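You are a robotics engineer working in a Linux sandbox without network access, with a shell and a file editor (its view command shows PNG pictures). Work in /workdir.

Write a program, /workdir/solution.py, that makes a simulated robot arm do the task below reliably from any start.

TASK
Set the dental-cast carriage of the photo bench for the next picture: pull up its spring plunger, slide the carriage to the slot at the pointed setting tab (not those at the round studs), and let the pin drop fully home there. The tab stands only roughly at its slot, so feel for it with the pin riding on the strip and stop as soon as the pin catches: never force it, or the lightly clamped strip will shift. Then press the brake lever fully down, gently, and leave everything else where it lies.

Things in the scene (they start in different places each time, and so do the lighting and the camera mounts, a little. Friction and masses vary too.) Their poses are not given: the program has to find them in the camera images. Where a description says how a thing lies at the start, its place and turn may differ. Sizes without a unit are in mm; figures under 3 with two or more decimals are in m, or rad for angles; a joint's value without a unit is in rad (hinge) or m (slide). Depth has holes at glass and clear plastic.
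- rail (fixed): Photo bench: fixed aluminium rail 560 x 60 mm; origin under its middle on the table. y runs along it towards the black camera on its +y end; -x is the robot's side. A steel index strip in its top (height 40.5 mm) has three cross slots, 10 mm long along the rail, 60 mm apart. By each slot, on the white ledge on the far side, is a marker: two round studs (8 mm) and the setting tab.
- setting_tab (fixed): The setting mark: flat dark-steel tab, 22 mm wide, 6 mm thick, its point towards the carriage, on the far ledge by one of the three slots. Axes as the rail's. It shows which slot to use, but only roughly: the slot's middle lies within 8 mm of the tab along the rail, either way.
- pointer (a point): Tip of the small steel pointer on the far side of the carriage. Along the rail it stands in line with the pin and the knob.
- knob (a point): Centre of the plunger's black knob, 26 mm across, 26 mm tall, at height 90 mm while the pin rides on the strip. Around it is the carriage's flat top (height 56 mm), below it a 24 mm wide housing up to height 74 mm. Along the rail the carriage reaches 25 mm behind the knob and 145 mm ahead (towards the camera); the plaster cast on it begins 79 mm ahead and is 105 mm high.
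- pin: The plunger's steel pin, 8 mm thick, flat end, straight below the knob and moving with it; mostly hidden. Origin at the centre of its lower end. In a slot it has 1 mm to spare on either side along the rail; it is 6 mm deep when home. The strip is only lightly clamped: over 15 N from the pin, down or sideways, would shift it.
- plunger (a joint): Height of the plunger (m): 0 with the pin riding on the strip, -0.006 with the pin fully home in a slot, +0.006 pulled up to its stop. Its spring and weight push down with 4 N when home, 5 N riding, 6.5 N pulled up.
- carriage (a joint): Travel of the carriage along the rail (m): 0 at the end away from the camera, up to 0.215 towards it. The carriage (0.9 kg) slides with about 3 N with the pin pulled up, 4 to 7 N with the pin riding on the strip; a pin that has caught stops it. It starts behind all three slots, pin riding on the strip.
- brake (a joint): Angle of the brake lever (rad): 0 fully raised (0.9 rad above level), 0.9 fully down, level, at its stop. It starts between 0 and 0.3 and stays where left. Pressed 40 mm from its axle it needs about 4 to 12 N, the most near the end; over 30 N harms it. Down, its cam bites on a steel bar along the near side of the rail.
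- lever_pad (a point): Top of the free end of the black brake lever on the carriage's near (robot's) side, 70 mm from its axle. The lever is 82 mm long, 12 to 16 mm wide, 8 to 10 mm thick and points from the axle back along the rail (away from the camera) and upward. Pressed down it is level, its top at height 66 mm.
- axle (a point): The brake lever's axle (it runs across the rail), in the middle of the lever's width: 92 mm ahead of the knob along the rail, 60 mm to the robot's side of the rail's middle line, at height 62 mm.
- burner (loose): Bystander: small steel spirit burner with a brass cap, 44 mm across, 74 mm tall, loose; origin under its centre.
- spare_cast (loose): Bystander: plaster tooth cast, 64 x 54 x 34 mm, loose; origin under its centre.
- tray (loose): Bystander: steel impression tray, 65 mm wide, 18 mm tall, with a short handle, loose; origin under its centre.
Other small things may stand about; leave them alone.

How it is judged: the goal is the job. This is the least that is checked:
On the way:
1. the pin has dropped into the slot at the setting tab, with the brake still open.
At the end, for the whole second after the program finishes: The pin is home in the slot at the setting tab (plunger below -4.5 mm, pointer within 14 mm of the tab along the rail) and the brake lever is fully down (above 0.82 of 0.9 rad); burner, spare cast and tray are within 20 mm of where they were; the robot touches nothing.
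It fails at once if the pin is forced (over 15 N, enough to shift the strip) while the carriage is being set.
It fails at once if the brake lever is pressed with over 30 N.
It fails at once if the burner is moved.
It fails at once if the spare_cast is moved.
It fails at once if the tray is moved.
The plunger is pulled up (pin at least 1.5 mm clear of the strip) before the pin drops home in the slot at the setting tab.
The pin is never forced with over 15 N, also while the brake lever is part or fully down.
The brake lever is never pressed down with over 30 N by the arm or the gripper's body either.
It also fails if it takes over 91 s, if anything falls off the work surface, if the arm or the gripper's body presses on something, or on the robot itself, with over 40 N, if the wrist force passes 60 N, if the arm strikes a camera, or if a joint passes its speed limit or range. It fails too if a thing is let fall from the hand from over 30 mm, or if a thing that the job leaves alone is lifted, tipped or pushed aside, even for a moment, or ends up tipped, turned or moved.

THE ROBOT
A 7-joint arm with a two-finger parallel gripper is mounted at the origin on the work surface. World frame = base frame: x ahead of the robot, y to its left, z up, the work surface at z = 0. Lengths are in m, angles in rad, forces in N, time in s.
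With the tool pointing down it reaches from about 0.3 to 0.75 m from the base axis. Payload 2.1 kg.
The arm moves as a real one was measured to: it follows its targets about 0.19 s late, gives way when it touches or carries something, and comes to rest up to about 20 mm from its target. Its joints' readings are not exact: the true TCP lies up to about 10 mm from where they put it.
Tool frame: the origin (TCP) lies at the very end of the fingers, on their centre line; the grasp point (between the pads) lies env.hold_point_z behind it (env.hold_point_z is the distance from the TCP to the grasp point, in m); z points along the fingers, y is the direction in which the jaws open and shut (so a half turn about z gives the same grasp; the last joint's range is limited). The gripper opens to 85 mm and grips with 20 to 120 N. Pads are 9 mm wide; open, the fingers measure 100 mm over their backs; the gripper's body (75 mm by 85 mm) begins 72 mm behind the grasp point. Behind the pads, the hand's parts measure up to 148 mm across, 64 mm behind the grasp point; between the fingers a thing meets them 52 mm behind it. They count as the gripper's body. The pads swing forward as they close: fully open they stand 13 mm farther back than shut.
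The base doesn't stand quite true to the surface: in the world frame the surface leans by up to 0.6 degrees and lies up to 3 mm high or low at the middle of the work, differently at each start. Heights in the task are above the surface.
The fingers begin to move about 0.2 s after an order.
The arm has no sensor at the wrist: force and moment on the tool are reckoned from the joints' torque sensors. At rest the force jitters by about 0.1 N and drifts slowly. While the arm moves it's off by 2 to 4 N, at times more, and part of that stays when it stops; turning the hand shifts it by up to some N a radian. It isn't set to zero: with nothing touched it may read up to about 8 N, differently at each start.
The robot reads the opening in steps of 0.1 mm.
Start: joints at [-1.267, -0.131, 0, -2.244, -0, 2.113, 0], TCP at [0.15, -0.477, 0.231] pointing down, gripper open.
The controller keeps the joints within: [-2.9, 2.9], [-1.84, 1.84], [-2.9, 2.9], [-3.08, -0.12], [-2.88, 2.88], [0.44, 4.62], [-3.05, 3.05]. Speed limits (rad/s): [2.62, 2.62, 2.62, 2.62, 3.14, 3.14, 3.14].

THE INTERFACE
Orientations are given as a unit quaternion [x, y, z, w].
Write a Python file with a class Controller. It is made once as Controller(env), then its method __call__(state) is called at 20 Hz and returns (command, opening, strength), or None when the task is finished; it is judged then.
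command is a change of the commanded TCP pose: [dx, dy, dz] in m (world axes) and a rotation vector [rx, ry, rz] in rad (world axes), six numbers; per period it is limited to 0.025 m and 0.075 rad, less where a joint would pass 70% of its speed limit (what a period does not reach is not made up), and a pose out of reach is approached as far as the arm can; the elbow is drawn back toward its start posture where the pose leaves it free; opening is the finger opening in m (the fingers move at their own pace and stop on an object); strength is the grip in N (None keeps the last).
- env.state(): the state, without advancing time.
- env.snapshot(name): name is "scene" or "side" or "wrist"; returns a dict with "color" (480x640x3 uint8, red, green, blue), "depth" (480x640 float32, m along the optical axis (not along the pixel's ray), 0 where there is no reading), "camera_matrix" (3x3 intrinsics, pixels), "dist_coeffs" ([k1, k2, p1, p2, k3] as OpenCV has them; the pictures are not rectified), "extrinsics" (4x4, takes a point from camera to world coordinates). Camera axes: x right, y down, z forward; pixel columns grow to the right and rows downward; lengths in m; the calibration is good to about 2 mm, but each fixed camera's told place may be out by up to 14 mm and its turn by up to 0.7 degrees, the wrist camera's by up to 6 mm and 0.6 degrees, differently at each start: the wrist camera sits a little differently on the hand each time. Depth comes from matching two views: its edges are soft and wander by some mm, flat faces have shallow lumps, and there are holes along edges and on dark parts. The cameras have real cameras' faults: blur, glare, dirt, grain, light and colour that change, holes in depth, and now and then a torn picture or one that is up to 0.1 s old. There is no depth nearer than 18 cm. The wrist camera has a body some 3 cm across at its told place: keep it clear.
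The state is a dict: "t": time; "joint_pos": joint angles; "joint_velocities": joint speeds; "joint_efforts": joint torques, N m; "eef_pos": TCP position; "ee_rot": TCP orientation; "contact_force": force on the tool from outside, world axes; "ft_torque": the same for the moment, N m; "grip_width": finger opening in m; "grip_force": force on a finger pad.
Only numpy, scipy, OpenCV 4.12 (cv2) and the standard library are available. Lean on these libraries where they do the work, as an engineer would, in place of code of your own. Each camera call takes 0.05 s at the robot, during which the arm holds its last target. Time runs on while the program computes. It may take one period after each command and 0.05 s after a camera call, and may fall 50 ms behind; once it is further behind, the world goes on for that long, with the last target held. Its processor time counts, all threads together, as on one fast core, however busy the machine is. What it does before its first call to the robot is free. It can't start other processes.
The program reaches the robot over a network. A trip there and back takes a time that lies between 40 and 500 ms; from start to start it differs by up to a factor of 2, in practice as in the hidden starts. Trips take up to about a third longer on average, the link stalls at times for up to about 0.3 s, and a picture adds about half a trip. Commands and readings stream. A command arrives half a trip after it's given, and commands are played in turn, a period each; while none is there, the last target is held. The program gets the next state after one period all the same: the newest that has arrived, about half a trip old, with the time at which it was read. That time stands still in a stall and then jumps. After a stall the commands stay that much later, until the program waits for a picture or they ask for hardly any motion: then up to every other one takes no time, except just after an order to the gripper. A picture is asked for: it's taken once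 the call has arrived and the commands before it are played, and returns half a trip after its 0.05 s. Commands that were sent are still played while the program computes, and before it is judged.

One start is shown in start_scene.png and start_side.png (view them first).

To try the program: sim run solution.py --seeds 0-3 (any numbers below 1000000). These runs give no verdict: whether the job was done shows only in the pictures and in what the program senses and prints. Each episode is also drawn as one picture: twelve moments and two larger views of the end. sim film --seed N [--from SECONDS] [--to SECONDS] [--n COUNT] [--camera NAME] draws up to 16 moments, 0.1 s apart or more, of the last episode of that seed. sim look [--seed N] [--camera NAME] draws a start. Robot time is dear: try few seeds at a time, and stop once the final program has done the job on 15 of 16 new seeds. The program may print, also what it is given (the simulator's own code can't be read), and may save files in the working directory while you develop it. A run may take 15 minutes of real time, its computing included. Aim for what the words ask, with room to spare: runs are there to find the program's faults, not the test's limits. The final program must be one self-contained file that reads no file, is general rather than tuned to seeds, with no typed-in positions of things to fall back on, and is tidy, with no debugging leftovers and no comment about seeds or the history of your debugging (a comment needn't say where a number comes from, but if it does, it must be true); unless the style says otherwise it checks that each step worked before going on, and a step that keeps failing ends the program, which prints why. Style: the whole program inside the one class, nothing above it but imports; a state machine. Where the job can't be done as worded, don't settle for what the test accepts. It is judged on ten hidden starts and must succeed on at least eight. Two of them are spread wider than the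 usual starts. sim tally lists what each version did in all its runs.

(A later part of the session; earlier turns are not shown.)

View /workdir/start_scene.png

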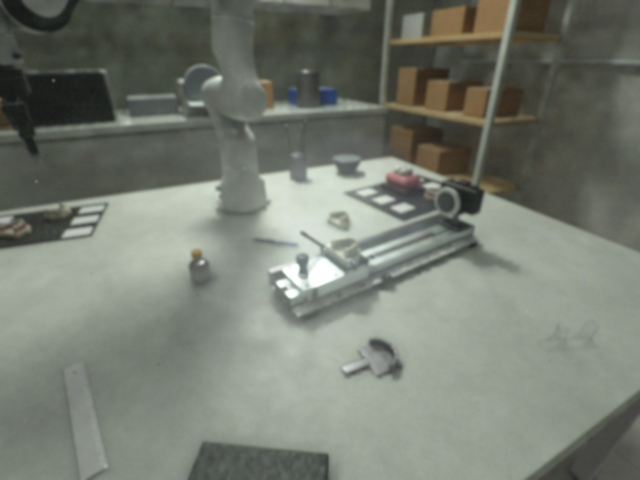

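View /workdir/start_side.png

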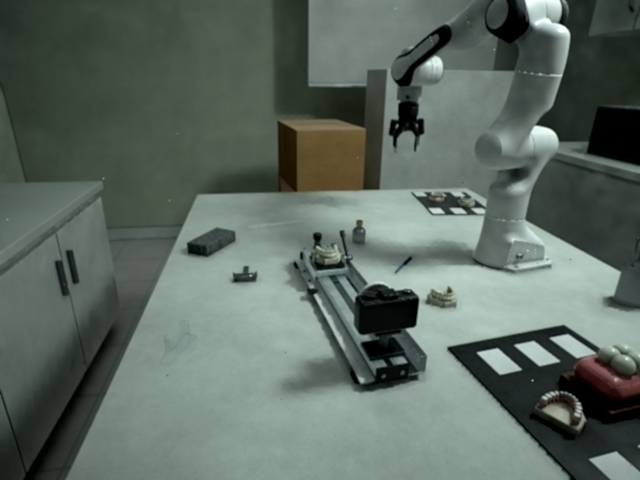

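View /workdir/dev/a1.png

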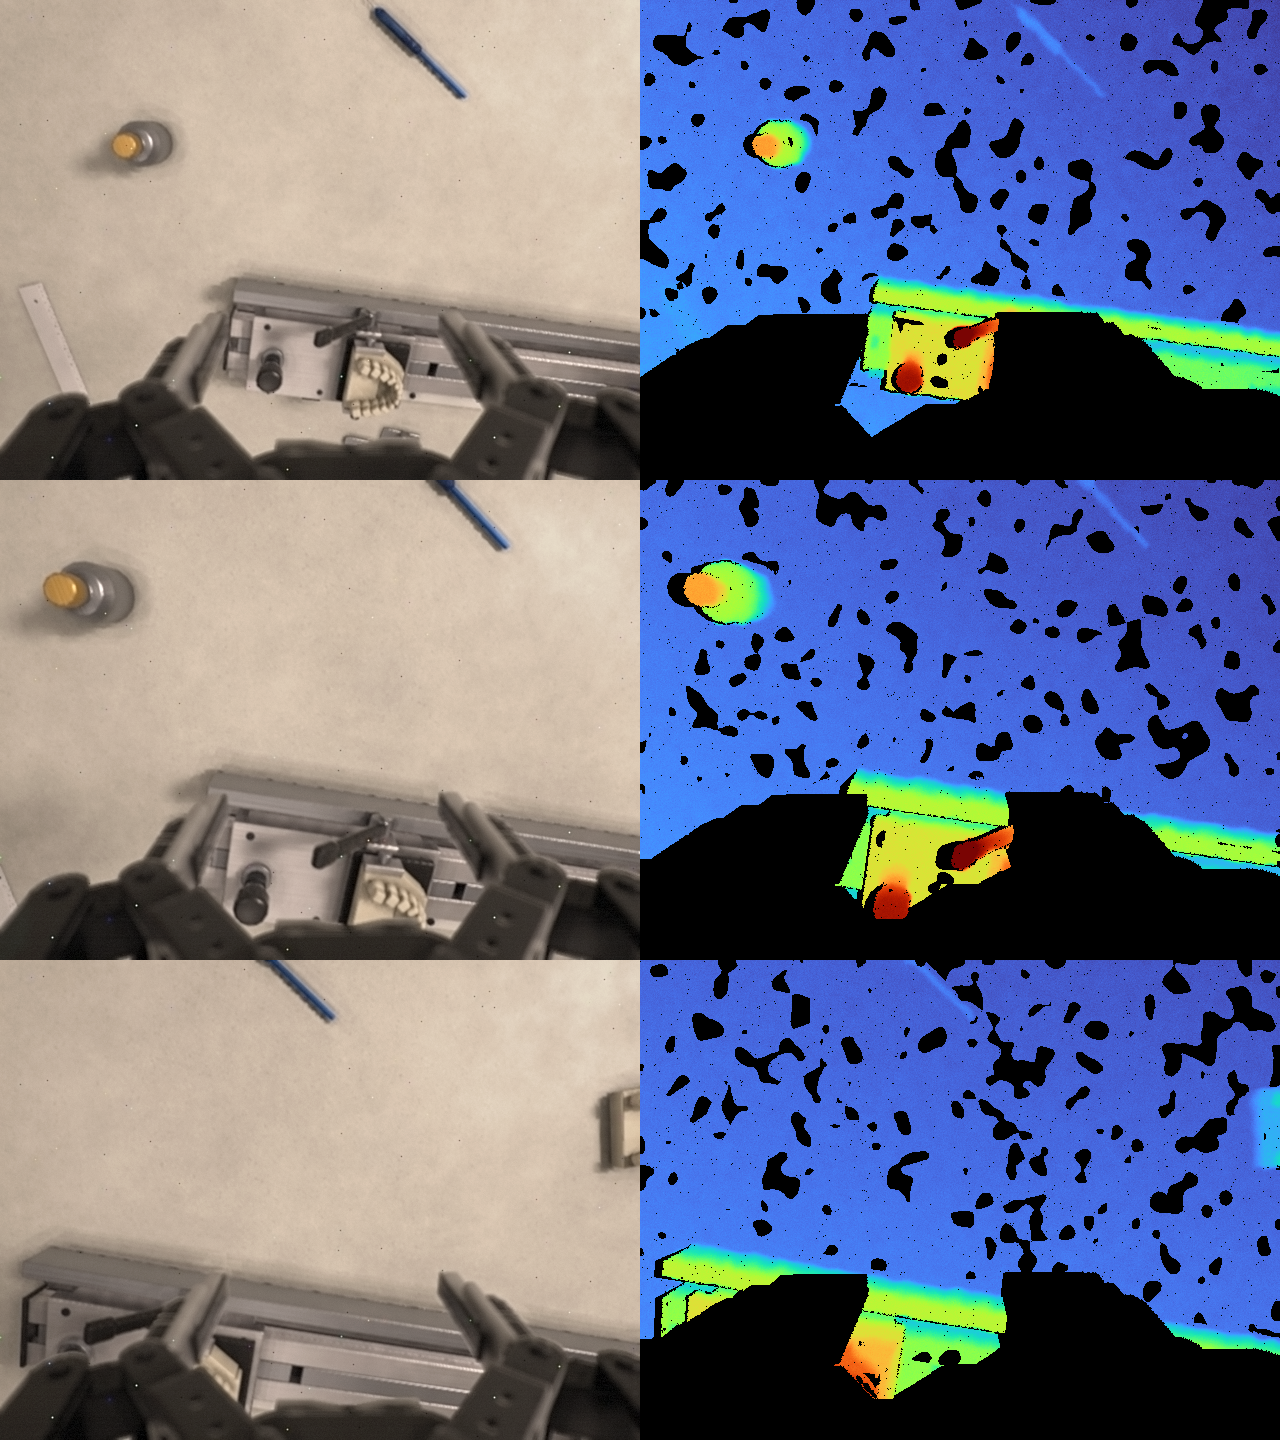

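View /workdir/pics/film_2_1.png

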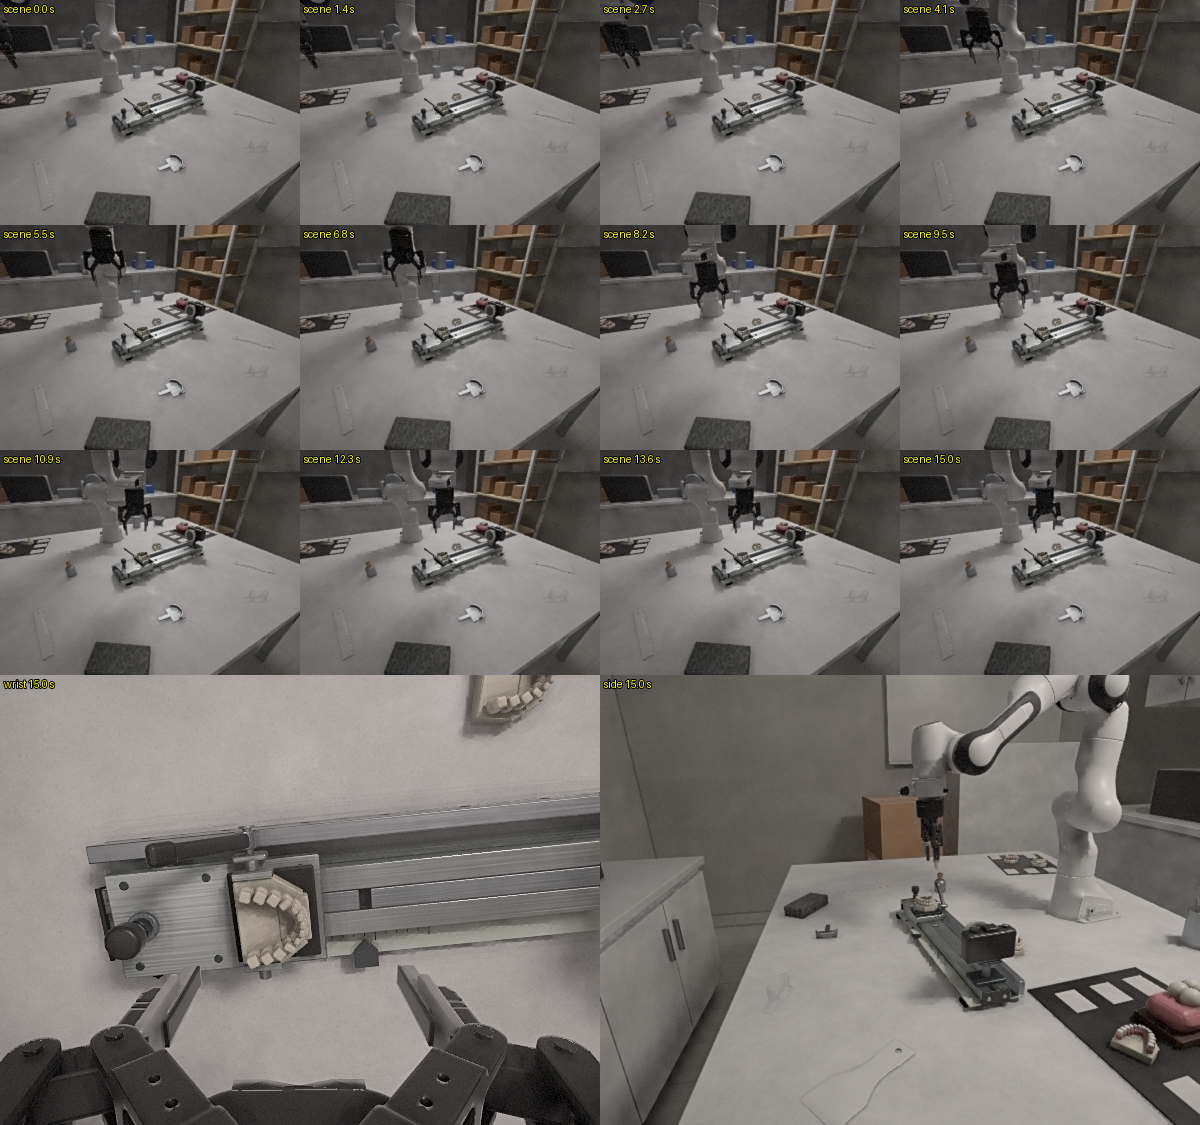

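```bash
cd /workdir; cat > dev/u.py <<'E'
import pickle,glob,numpy as np,cv2
def cloud(d):
    D=d['depth']; K=d['camera_matrix'];E=d['extrinsics']
    v,u=np.mgrid[:480,:640]
    xy=cv2.undistortPoints(np.stack([u,v],-1).reshape(-1,1,2).astype('f4'),K,np.array(d['dist_coeffs'])).reshape(480,640,2)
    P=np.dstack([xy*D[...,None],D])@E[:3,:3].T+E[:3,3]
    return P,D>0
def top(P,x0,x1,y0,y1,res):
    H=np.full((int((x1-x0)/res),int((y1-y0)/res)),-1.)
    i=((P[:,0]-x0)/res).astype(int);j=((P[:,1]-y0)/res).astype(int)
    m=(i>=0)&(i<H.shape[0])&(j>=0)&(j<H.shape[1])
    np.maximum.at(H,(i[m],j[m]),P[m,2]); return H
def col(H):
    z=cv2.applyColorMap(np.clip((H+.01)/.14*255,0,255).astype('u1'),cv2.COLORMAP_TURBO); z[H==-1]=0; return z
E
cat > dev/v2.py <<'E'
from u import *
rows=[]
for k,f in enumerate(sorted(glob.glob('dev/p1_*.pkl'))):
    log,sn=pickle.load(open(f,'rb'))
    r=[]
    for n,d,st in sn[:2]:
        P,m=cloud(d); r.append(cv2.resize(col(top(P[m],.1,.9,-.6,.6,.005)),None,fx=3,fy=3,interpolation=0))
    rows.append(np.hstack(r))
cv2.imwrite('dev/b.png',np.vstack(rows))
log,sn=pickle.load(open(sorted(glob.glob('dev/p1_*.pkl'))[0],'rb'))
P,m=cloud(sn[5][1]); P=P[m]
E
python3 dev/v2.py
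```

View /workdir/dev/b.png

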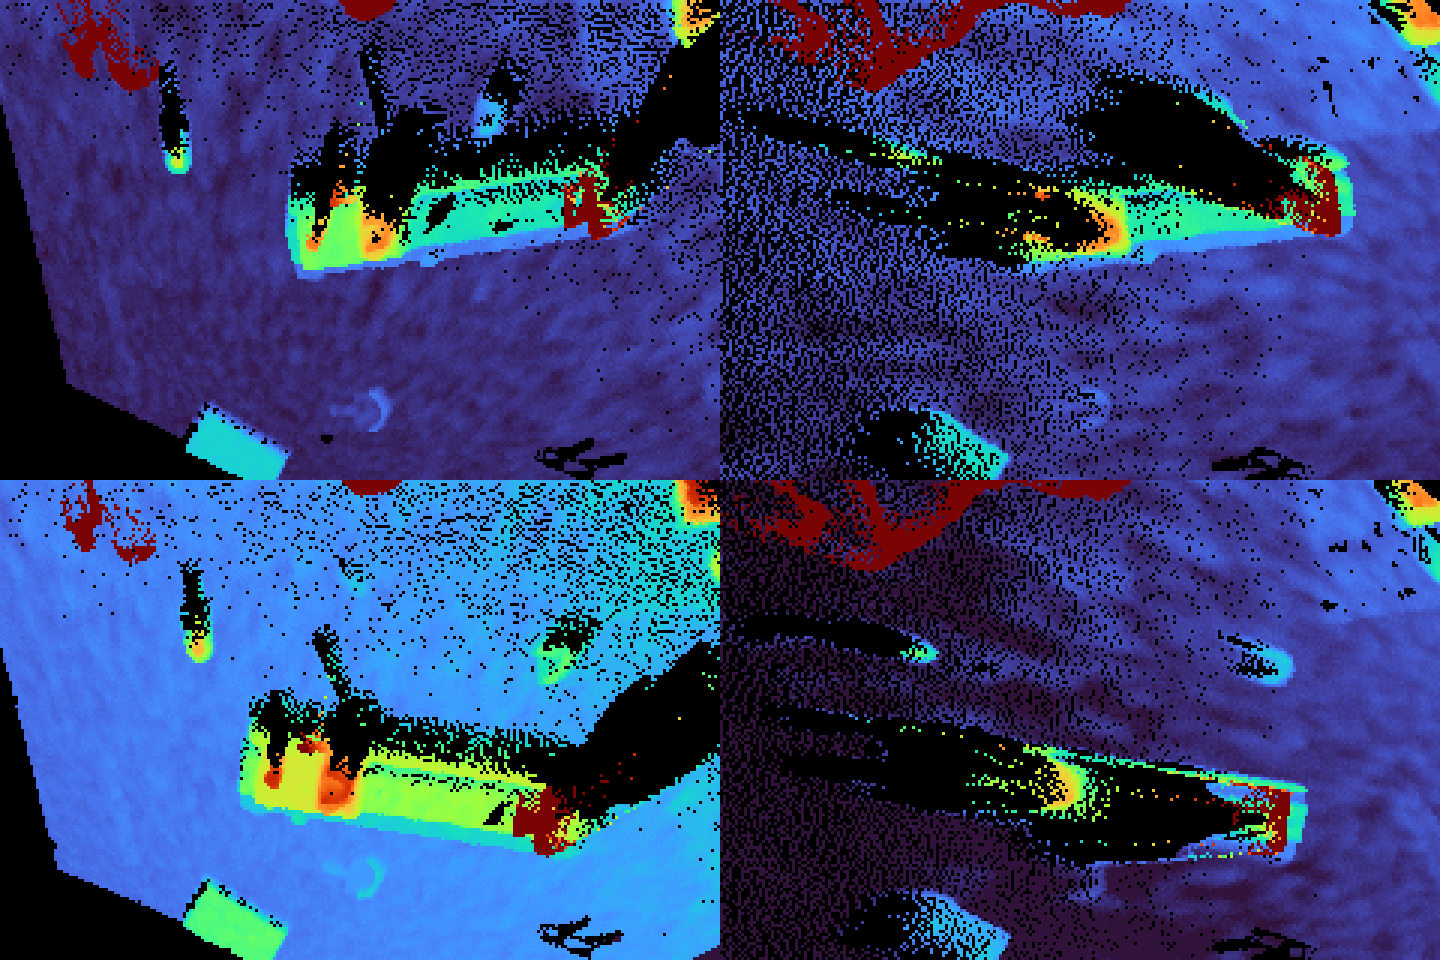

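```bash
cd /workdir; cat >> dev/u.py <<'E'
def plot(series,fn,W=1400,h=200):
    ims=[]
    for name,t,ys in series:
        im=np.full((h,W,3),255,'u1'); ys=np.asarray(ys,float).reshape(len(t),-1); t=np.asarray(t)
        lo,hi=np.nanmin(ys),np.nanmax(ys); hi+=1e-6
        X=lambda t_:(60+(t_-t[0])/(t[-1]-t[0])*(W-70)); Y=lambda y:(h-15-(y-lo)/(hi-lo)*(h-30))
        st=10**np.floor(np.log10((hi-lo)/2)); st*= 1 if (hi-lo)/st<8 else 2
        for g in np.arange(np.ceil(lo/st)*st,hi,st):
            cv2.line(im,(60,int(Y(g))),(W,int(Y(g))),(220,)*3); cv2.putText(im,'%.4g'%round(g,6),(2,int(Y(g))+4),0,.4,(0,0,0))
        for g in np.arange(np.ceil(t[0]),t[-1],1 if t[-1]-t[0]<45 else 2):
            cv2.line(im,(int(X(g)),0),(int(X(g)),h),(230,)*3); cv2.putText(im,'%d'%g,(int(X(g)),h-2),0,.35,(0,0,0))
        for k in range(ys.shape[1]):
            cv2.polylines(im,[np.c_[X(t),Y(ys[:,k])].astype('i4')],False,[(0,0,255),(0,150,0),(255,0,0),(0,0,0),(200,0,200),(0,160,200)][k],1,cv2.LINE_AA)
        cv2.putText(im,name,(70,12),0,.5,(0,0,0)); ims.append(im)
    cv2.imwrite(fn,np.vstack(ims))
E
cat > dev/v3.py <<'E'
from u import *
from scipy.spatial.transform import Rotation as R
S=[]
for k,f in enumerate(sorted(glob.glob('dev/p1_*.pkl'))):
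    log,sn=pickle.load(open(f,'rb'))
    t=[l[0]['t'] for l in log]
    S+=[('err',t,np.clip([(l[0]['eef_pos']-l[1])*1e3 for l in log],-12,12)),('F',t,[l[0]['contact_force'] for l in log]),('rot',t,np.clip([np.degrees((R.from_quat(l[0]['ee_rot'])*R.from_quat(l[2]).inv()).as_rotvec()) for l in log],-3,3))]
plot(S,'dev/b.png')
E
python3 dev/v3.py
```

View /workdir/dev/b.png

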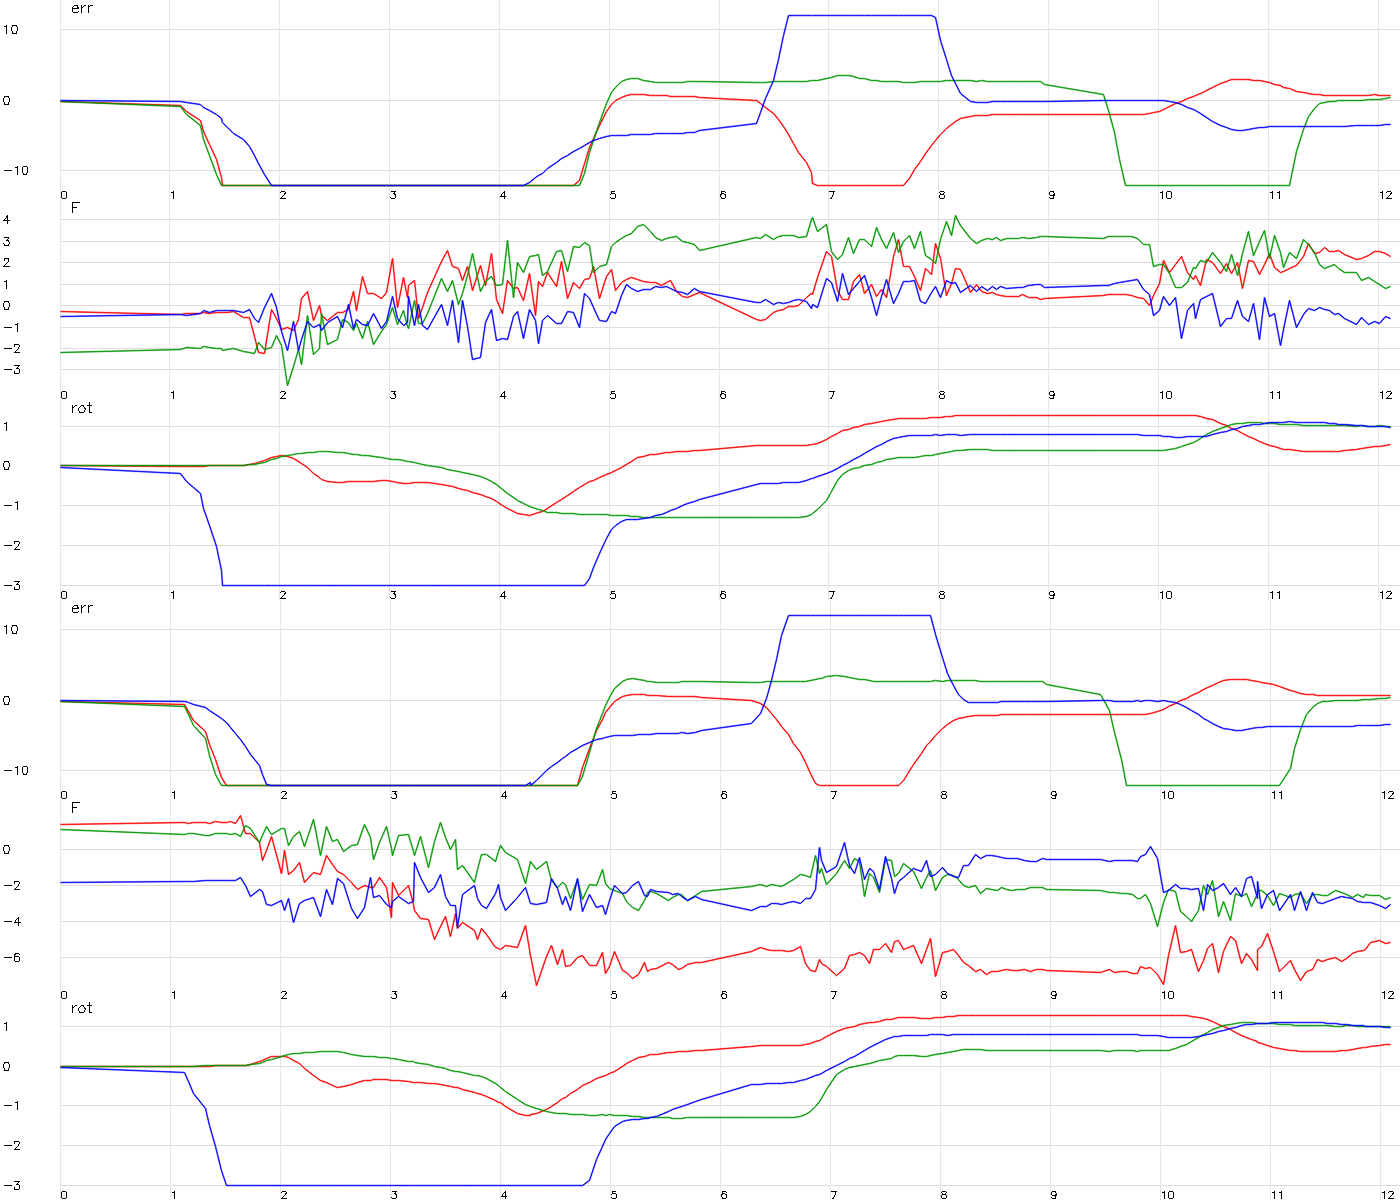

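```bash
cd /workdir; cat > probe2.py <<'E'
import numpy as np, pickle, time, cv2
from scipy.spatial.transform import Rotation as R
class Controller:
    def __init__(s, env):
        s.env=env; s.g=s.run(); s.log=[]; s.snaps=[]
        s.tag=str(int(time.time()*1000)%10**8)
    def __call__(s, st):
        s.st=st
        try: c=next(s.g)
        except StopIteration:
            pickle.dump((s.log,s.snaps),open('dev/p2_%s.pkl'%s.tag,'wb')); print(s.tag); return None
        s.log.append((dict(st),s.p.copy(),s.r.as_quat()))
        return c
    def snap(s,n):
        d=s.env.snapshot(n); s.snaps.append((n,d,s.env.state())); return d
    def move(s,p,r,T,lin=False):
        p0,r0=s.p.copy(),s.r; rv=(r*r0.inv()).as_rotvec(); n=int(T*20)
        for i in range(1,n+1):
            u=i/n; u=u if lin else u*u*(3-2*u)
            pn=p0+(np.array(p)-p0)*u; rn=R.from_rotvec(rv*u)*r0
            c=np.r_[pn-s.p,(rn*s.r.inv()).as_rotvec()]; s.p,s.r=pn,rn
            yield c,s.op,None
    def wait(s,T):
        for i in range(int(T*20)): yield np.zeros(6),s.op,None
    def coarse(s,d):
        D=d['depth'][::2,::2]; K=d['camera_matrix'];E=d['extrinsics']
        v,u=np.mgrid[:480:2,:640:2]
        xy=cv2.undistortPoints(np.stack([u,v],-1).reshape(-1,1,2).astype('f4'),K,np.array(d['dist_coeffs'])).reshape(240,320,2)
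        P=(np.dstack([xy*D[...,None],D])@E[:3,:3].T+E[:3,3])[D>0]
        P=P[(P[:,0]>.22)&(P[:,0]<.85)&(abs(P[:,1])<.55)&(abs(P[:,2])<.2)]
        A=np.c_[P[:,:2],np.ones(len(P))]; h=P[:,2]-np.median(P[:,2])
        for tol in(.02,.01,.006):
            m=abs(h)<tol; h=P[:,2]-A@np.linalg.lstsq(A[m],P[m,2],rcond=None)[0]
        Q=P[h>.025,:2]; ij=((Q-[.22,-.55])/.01).astype(int); G=np.zeros((64,111),'u1'); G[ij[:,0],ij[:,1]]=1
        G=cv2.morphologyEx(cv2.morphologyEx(G,cv2.MORPH_CLOSE,np.ones((3,3))),cv2.MORPH_OPEN,np.ones((3,3)))
        n,L,stt,_=cv2.connectedComponentsWithStats(G); k=1+np.argmax(stt[1:,4])
        C=(np.argwhere(L==k)+.5)*.01+[.22,-.55]; c=C.mean(0); ax=np.linalg.svd(C-c,full_matrices=False)[2][0]; ax*=np.sign(ax[1])
        a=(C-c)@ax; print('coarse',c,np.degrees(np.arctan2(-ax[0],ax[1])),a.min(),a.max())
        return c+ax*a.min(),ax
    def run(s):
        s.op=0.085
        s.p=np.array(s.st['eef_pos']); s.r=R.from_quat(s.st['ee_rot'])
        e,ax=s.coarse(s.snap('scene'))
        yaw=np.arctan2(-ax[0],ax[1]); ex=np.array([ax[1],-ax[0]])
        r0=R.from_matrix(np.diag([1,-1,-1.]))
        p=np.r_[e+ax*.10+ex*.05,.19]
        yield from s.move(p+[0,0,.03],R.from_euler('z',yaw-np.pi/2)*r0,3)
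        yield from s.move(p,s.r,.5)
        for y,T in ((-np.pi/2,0),(0,1.8),(np.pi/2,1.8)):
            yield from s.move(p,R.from_euler('z',yaw+y)*r0,T)
            yield from s.wait(.8)
            s.snap('wrist')
        p=np.r_[e+ax*.05,.15]
        yield from s.move(p,R.from_euler('z',yaw)*r0,1.8)
        yield from s.wait(.8)
        s.snap('wrist')
E
sim run probe2.py --seeds 2-5
cat > dev/v4.py <<'E'
from u import *
for k,f in enumerate(sorted(glob.glob('dev/p2_*.pkl'))):
    log,sn=pickle.load(open(f,'rb'))
    a=[d['color'][...,::-1] for n,d,st in sn[1:]]
    b=[]
    for n,d,st in sn[1:]:
        P,m=cloud(d); b.append(col(np.where(m,P[...,2],-1)))
    cv2.imwrite(f'dev/a{k}.png',np.vstack([np.hstack([x,y]) for x,y in zip(a,b)]))
E
python3 dev/v4.py; ls dev
```

View /workdir/dev/a0.png

View /workdir/dev/a1.png

```text
seed 2: ran (15.42 s)
  peaks (forces smoothed over 0.04 s; joint_speed as a share of its limit): {'wrist_N': 0.84, 'joint_speed': 0.4}
  printed:
    coarse [0.62545181 0.13262048] -6.890391935894065 -0.2927955605543477 0.30733959222543467
    16477044
seed 3: ran (15.32 s)
  peaks (forces smoothed over 0.04 s; joint_speed as a share of its limit): {'wrist_N': 0.74, 'joint_speed': 0.41}
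  printed:
    coarse [0.49132399 0.135919  ] 1.183514283934351 -0.2819677387921432 0.29935436120930065
    16477236
seed 4: ran (15.42 s)
  peaks (forces smoothed over 0.04 s; joint_speed as a share of its limit): {'wrist_N': 0.78, 'joint_speed': 0.41}
  printed:
    coarse [0.59550926 0.04978395] -7.840742575382367 -0.27910549419346226 0.30193602965015126
    16477205
seed 5: ran (15.33 s)
  peaks (forces smoothed over 0.04 s; joint_speed as a share of its limit): {'wrist_N': 0.87, 'joint_speed': 0.41}
  printed:
    coarse [0.56058959 0.0631317 ] -3.3156077611049795 -0.27914613365675567 0.29452662101994986
    16477262
seed 2 drawn, picture: /workdir/pics/film_6_2.png
seed 3 drawn, picture: /workdir/pics/film_6_3.png
seed 4 drawn, picture: /workdir/pics/film_6_4.png
seed 5 drawn, picture: /workdir/pics/film_6_5.png
4 run
a0.png
a1.png
a2.png
a3.png
b.png
p1_16245890.pkl
p1_16246043.pkl
p2_16477044.pkl
p2_16477205.pkl
p2_16477236.pkl
p2_16477262.pkl
u.py
v1.py
v2.py
v3.py
v4.py
```

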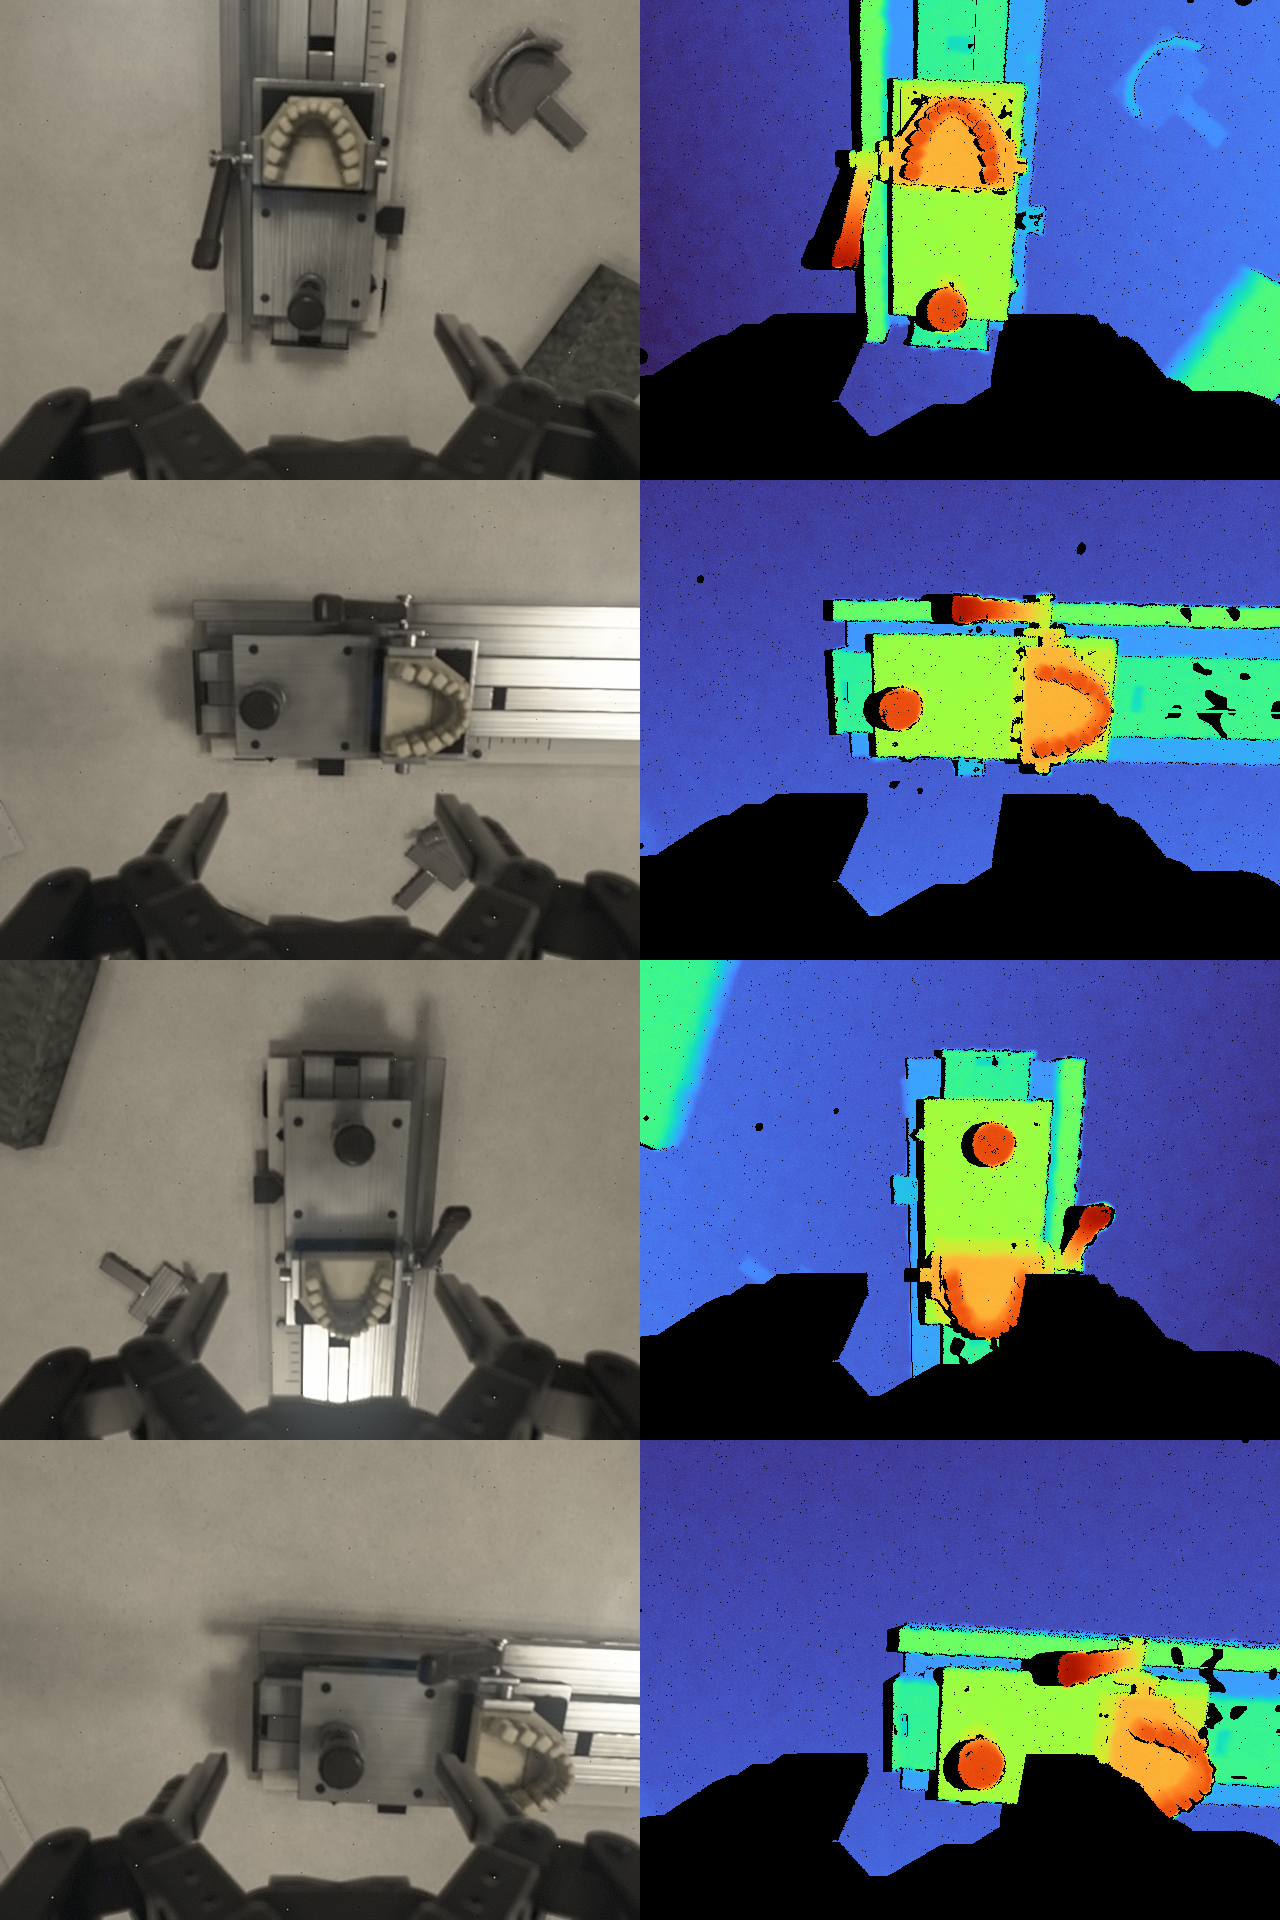

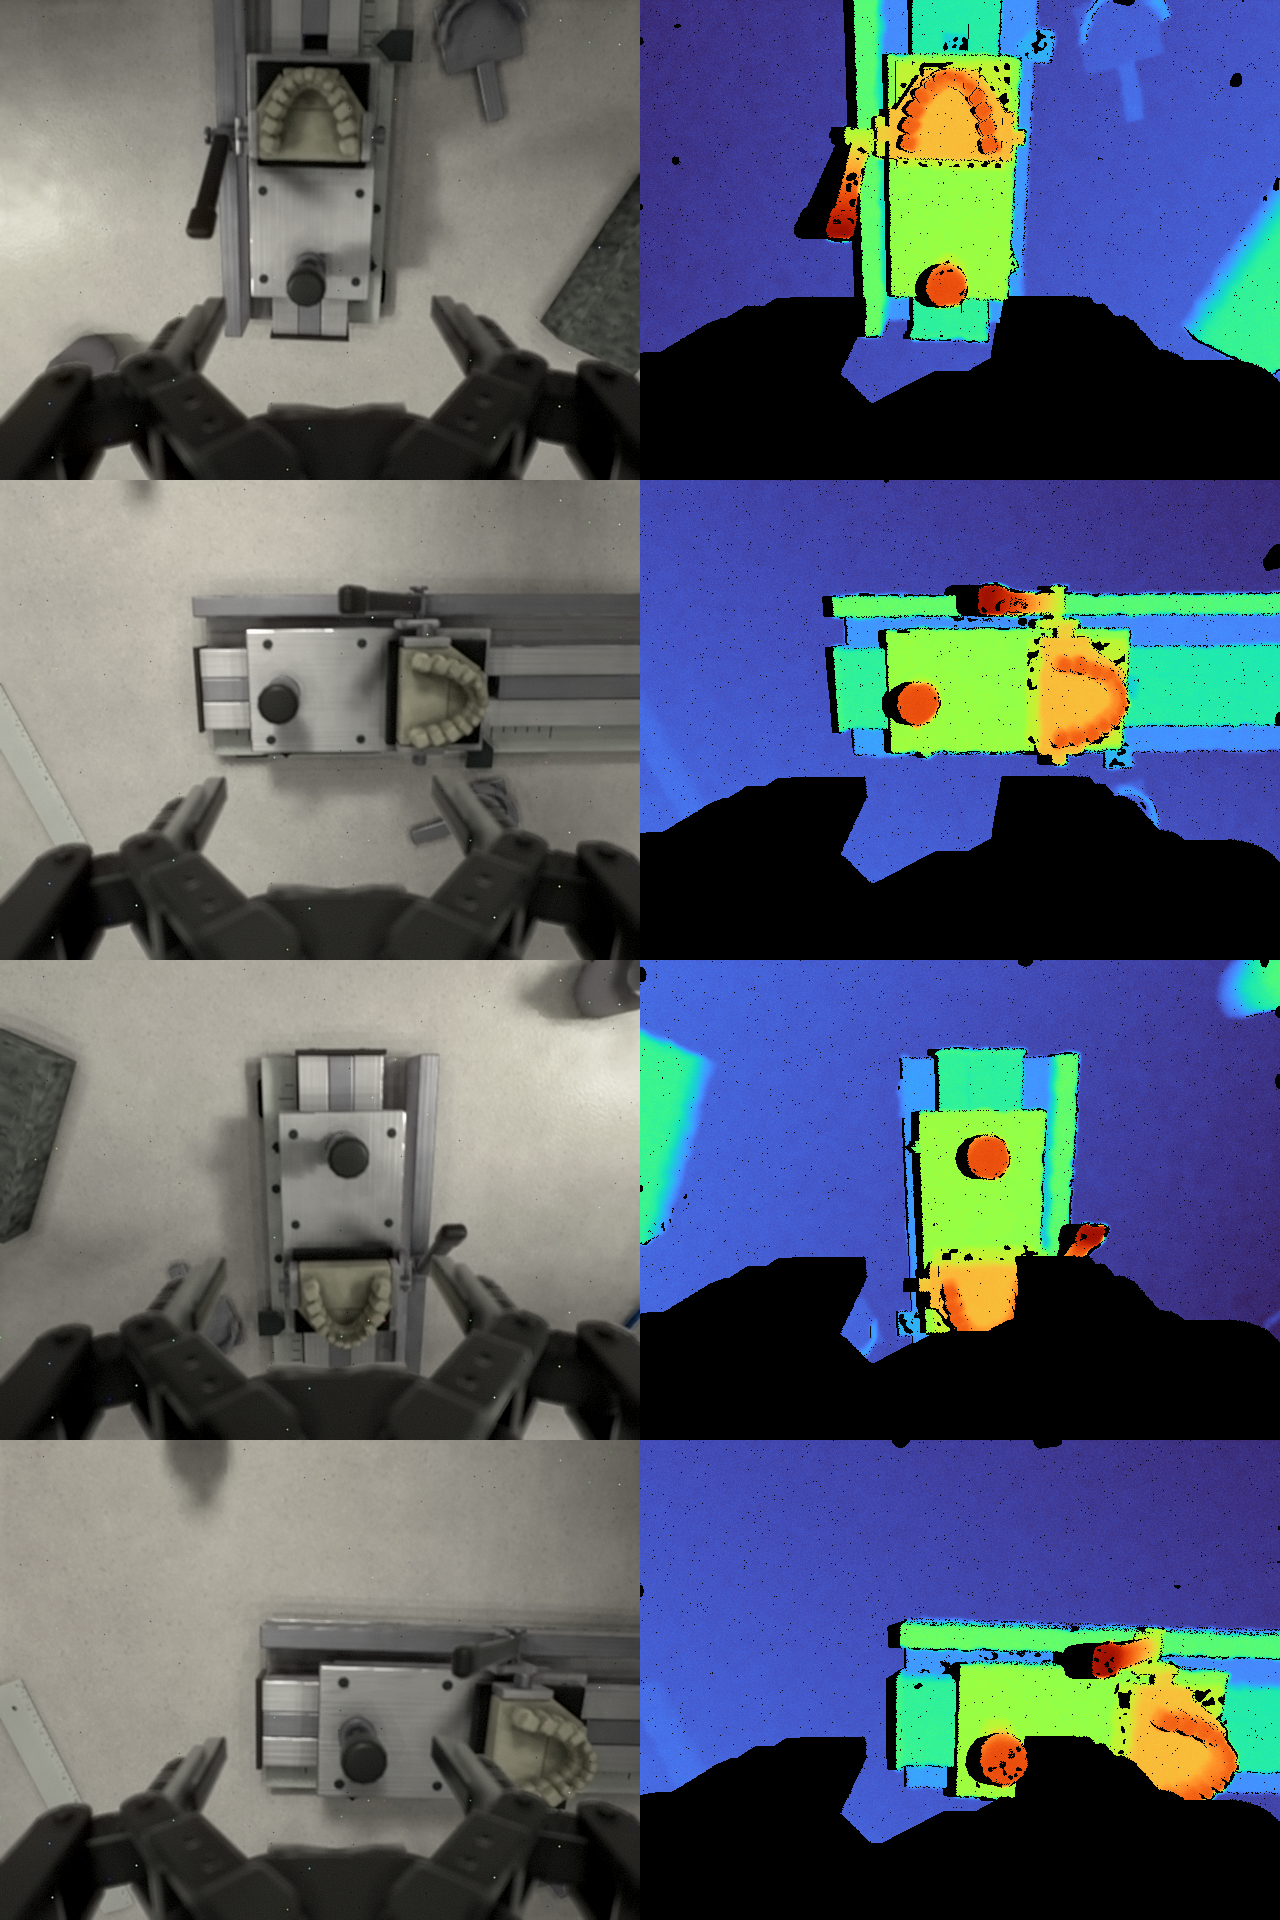

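```bash
cd /workdir; cat > dev/v5.py <<'E'
from u import *
from scipy.spatial.transform import Rotation as R
np.set_printoptions(precision=1,suppress=True,linewidth=200)
def level(P):
    P=P[::11]; A=np.c_[P[:,:2],np.ones(len(P))]; h=P[:,2]-np.median(P[:,2])
    for tol in(.015,.008,.004,.003):
        m=abs(h)<tol; c=np.linalg.lstsq(A[m],P[m,2],rcond=None)[0]; h=P[:,2]-A@c
    return c
rows=[]
for k,f in enumerate(sorted(glob.glob('dev/p2_*.pkl'))):
    log,sn=pickle.load(open(f,'rb')); print(f)
    for i,(n,d,st) in enumerate(sn[1:]):
        P,m=cloud(d); P=P[m]; c=level(P); h=P[:,2]-P[:,:2]@c[:2]-c[2]
        x0,y0=P[:,0].min(),P[:,1].min(); r=.002
        H=top(np.c_[P[:,:2],h],x0,x0+1,y0,y0+1,r)
        yy,xx=np.mgrid[-13:14,-13:14]*r; rr=np.hypot(xx,yy)
        f2=lambda a,kk:cv2.filter2D(a.astype('f4'),-1,(kk/kk.sum()).astype('f4'))
        hi=(H>.088)&(H<.115)
        sc=f2(hi,rr<.012)*(f2(abs(H-.056)<.007,(rr>.017)&(rr<.025))-2*f2(H>.075,(rr>.017)&(rr<.025)))
        ij=np.unravel_index(sc.argmax(),sc.shape); kn=(np.array(ij)+.5)*r+[x0,y0]
        for _ in range(3):
            q=np.hypot(*(P[:,:2]-kn).T); zt=np.median(h[q<.008]); mm=(q<.018)&(h>zt-.003); kn=P[mm,:2].mean(0)
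        zc=np.median(h[(q>.02)&(q<.04)&(abs(h-.056)<.008)])
        # yaw
        mm=(h>.03)&(h<.062)&(q<.35); Q=P[mm,:2]-kn
        best=[]
        for a in np.radians(np.arange(-20,20,.1)):
            xs=Q@[np.cos(a),np.sin(a)]; hs=np.histogram(xs,np.arange(-.1,.07,.001))[0]; best.append(((np.diff(hs).astype(float))**2).sum())
        a=np.radians(-20+.1*np.argmax(best))
        print(i,'knob',kn*1e3,'zt %.1f zc %.1f absz %.1f'%(zt*1e3,zc*1e3,(zc+kn@c[:2]+c[2])*1e3),'yaw %.1f'%np.degrees(a),'tilt',np.degrees(c[:2]),'sc %.2f'%sc.max())
        if i==0:
            Rm=np.array([[np.cos(a),-np.sin(a)],[np.sin(a),np.cos(a)]])
            L=np.c_[(P[:,:2]-kn)@Rm,h]
            H=top(L,-.1,.1,-.08,.27,.001)
            gx,gy=np.mgrid[-.1:.1:.0005,-.08:.27:.0005]; W=np.stack([gx,gy],-1).reshape(-1,2)@Rm.T+kn
            W=np.c_[W,W@c[:2]+c[2]+.022]; E=np.linalg.inv(d['extrinsics']); C=W@E[:3,:3].T+E[:3,3]
            uv=cv2.projectPoints(C,np.zeros(3),np.zeros(3),d['camera_matrix'],np.array(d['dist_coeffs']))[0].reshape(*gx.shape,2).astype('f4')
            O=cv2.remap(d['color'][...,::-1],uv,None,1)
            rows.append(np.hstack([cv2.resize(col(H),O.shape[1::-1],interpolation=0),O]))
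            if k==0:
              for yy0 in (.05,.21): 
                mm=abs(L[:,1]-yy0)<.008
                print([(int(x*1e3),round(np.median(L[mm&(abs(L[:,0]-x)<.001),2])*1e3)) for x in np.arange(-.08,.08,.002) if (mm&(abs(L[:,0]-x)<.001)).any()])
cv2.imwrite('dev/b.png',np.vstack(rows))
E
python3 dev/v5.py
```

View /workdir/dev/b.png

```text
dev/p2_16477044.pkl
0 knob [ 629.3 -108.2] zt 102.2 zc 56.2 absz 59.0 yaw -8.5 tilt [ 1.8 -0. ] sc 0.64
[(-65, 112), (-63, 109), (-61, 104), (-59, 102), (-57, 100), (-55, 102), (-53, 102), (-51, 50), (-49, 44), (-47, 39), (-41, 56), (-39, 56), (-37, 56), (-35, 56), (-33, 57), (-31, 57), (-29, 56), (-27, 56), (-25, 56), (-23, 56), (-21, 56), (-19, 57), (-17, 56), (-15, 56), (-13, 56), (-11, 56), (-9, 56), (-7, 56), (-5, 56), (-3, 56), (-1, 56), (0, 56), (2, 56), (4, 56), (6, 56), (8, 56), (10, 56), (12, 56), (14, 56), (16, 56), (18, 56), (20, 56), (22, 56), (24, 56), (26, 57), (28, 56), (30, 56), (32, 56), (34, 56), (36, 57), (38, 57), (40, 56), (42, 56), (44, 56), (46, 51), (48, 33), (50, 23), (52, 19), (54, 18), (56, 21), (58, 21), (60, 21), (62, 22), (64, 21), (66, 20), (68, 20), (70, 18), (72, 14), (74, 5), (76, 1), (78, 0)]
[(60, 13), (62, 7), (64, 2), (66, 0), (68, 0), (70, 0), (72, 0), (74, 0), (76, -1), (78, -1)]
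1 knob [ 630.6 -104.8] zt 102.4 zc 56.2 absz 58.8 yaw -7.5 tilt [1.5 0.2] sc 0.71
2 knob [ 628.2 -103.6] zt 102.3 zc 56.3 absz 59.3 yaw -8.4 tilt [ 1.3 -0.1] sc 0.86
3 knob [ 629.5 -108.3] zt 102.1 zc 56.2 absz 59.4 yaw -8.5 tilt [1.5 0. ] sc 0.57
dev/p2_16477205.pkl
0 knob [ 599.2 -160.5] zt 103.1 zc 56.6 absz 58.1 yaw -8.6 tilt [ 0.9 -0.8] sc 0.62
1 knob [ 597.1 -163.4] zt 103.1 zc 56.6 absz 58.1 yaw -8.7 tilt [ 1.2 -0.9] sc 0.67
2 knob [ 599.5 -165.2] zt 103.0 zc 56.5 absz 57.9 yaw -8.9 tilt [ 1.2 -0.5] sc 0.84
3 knob [ 596.  -164.8] zt 102.7 zc 56.5 absz 58.6 yaw -8.4 tilt [ 1.1 -1. ] sc 0.57
dev/p2_16477236.pkl
0 knob [519.3 -90.8] zt 102.6 zc 56.4 absz 58.8 yaw 0.1 tilt [ 1.6 -0.5] sc 0.62
1 knob [518.5 -94.1] zt 102.9 zc 56.6 absz 58.9 yaw 0.1 tilt [ 2.1 -0.6] sc 0.70
2 knob [520.6 -93.8] zt 103.1 zc 56.6 absz 58.5 yaw 0.1 tilt [ 2.3 -0.1] sc 0.83
3 knob [517.2 -95.2] zt 102.8 zc 56.6 absz 59.1 yaw 0.2 tilt [ 2.1 -0.7] sc 0.59
dev/p2_16477262.pkl
0 knob [ 570.3 -153.4] zt 102.7 zc 56.4 absz 54.5 yaw -4.7 tilt [ 1.4 -0.1] sc 0.63
1 knob [ 563.6 -158.1] zt 103.0 zc 56.5 absz 54.6 yaw -4.0 tilt [ 1.4 -0.1] sc 0.73
2 knob [ 567.4 -165.5] zt 103.1 zc 56.4 absz 54.7 yaw -4.6 tilt [ 1.4 -0.1] sc 0.83
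3 knob [ 562.  -161.1] zt 102.7 zc 56.4 absz 55.0 yaw -5.1 tilt [ 1.3 -0.3] sc 0.48
```

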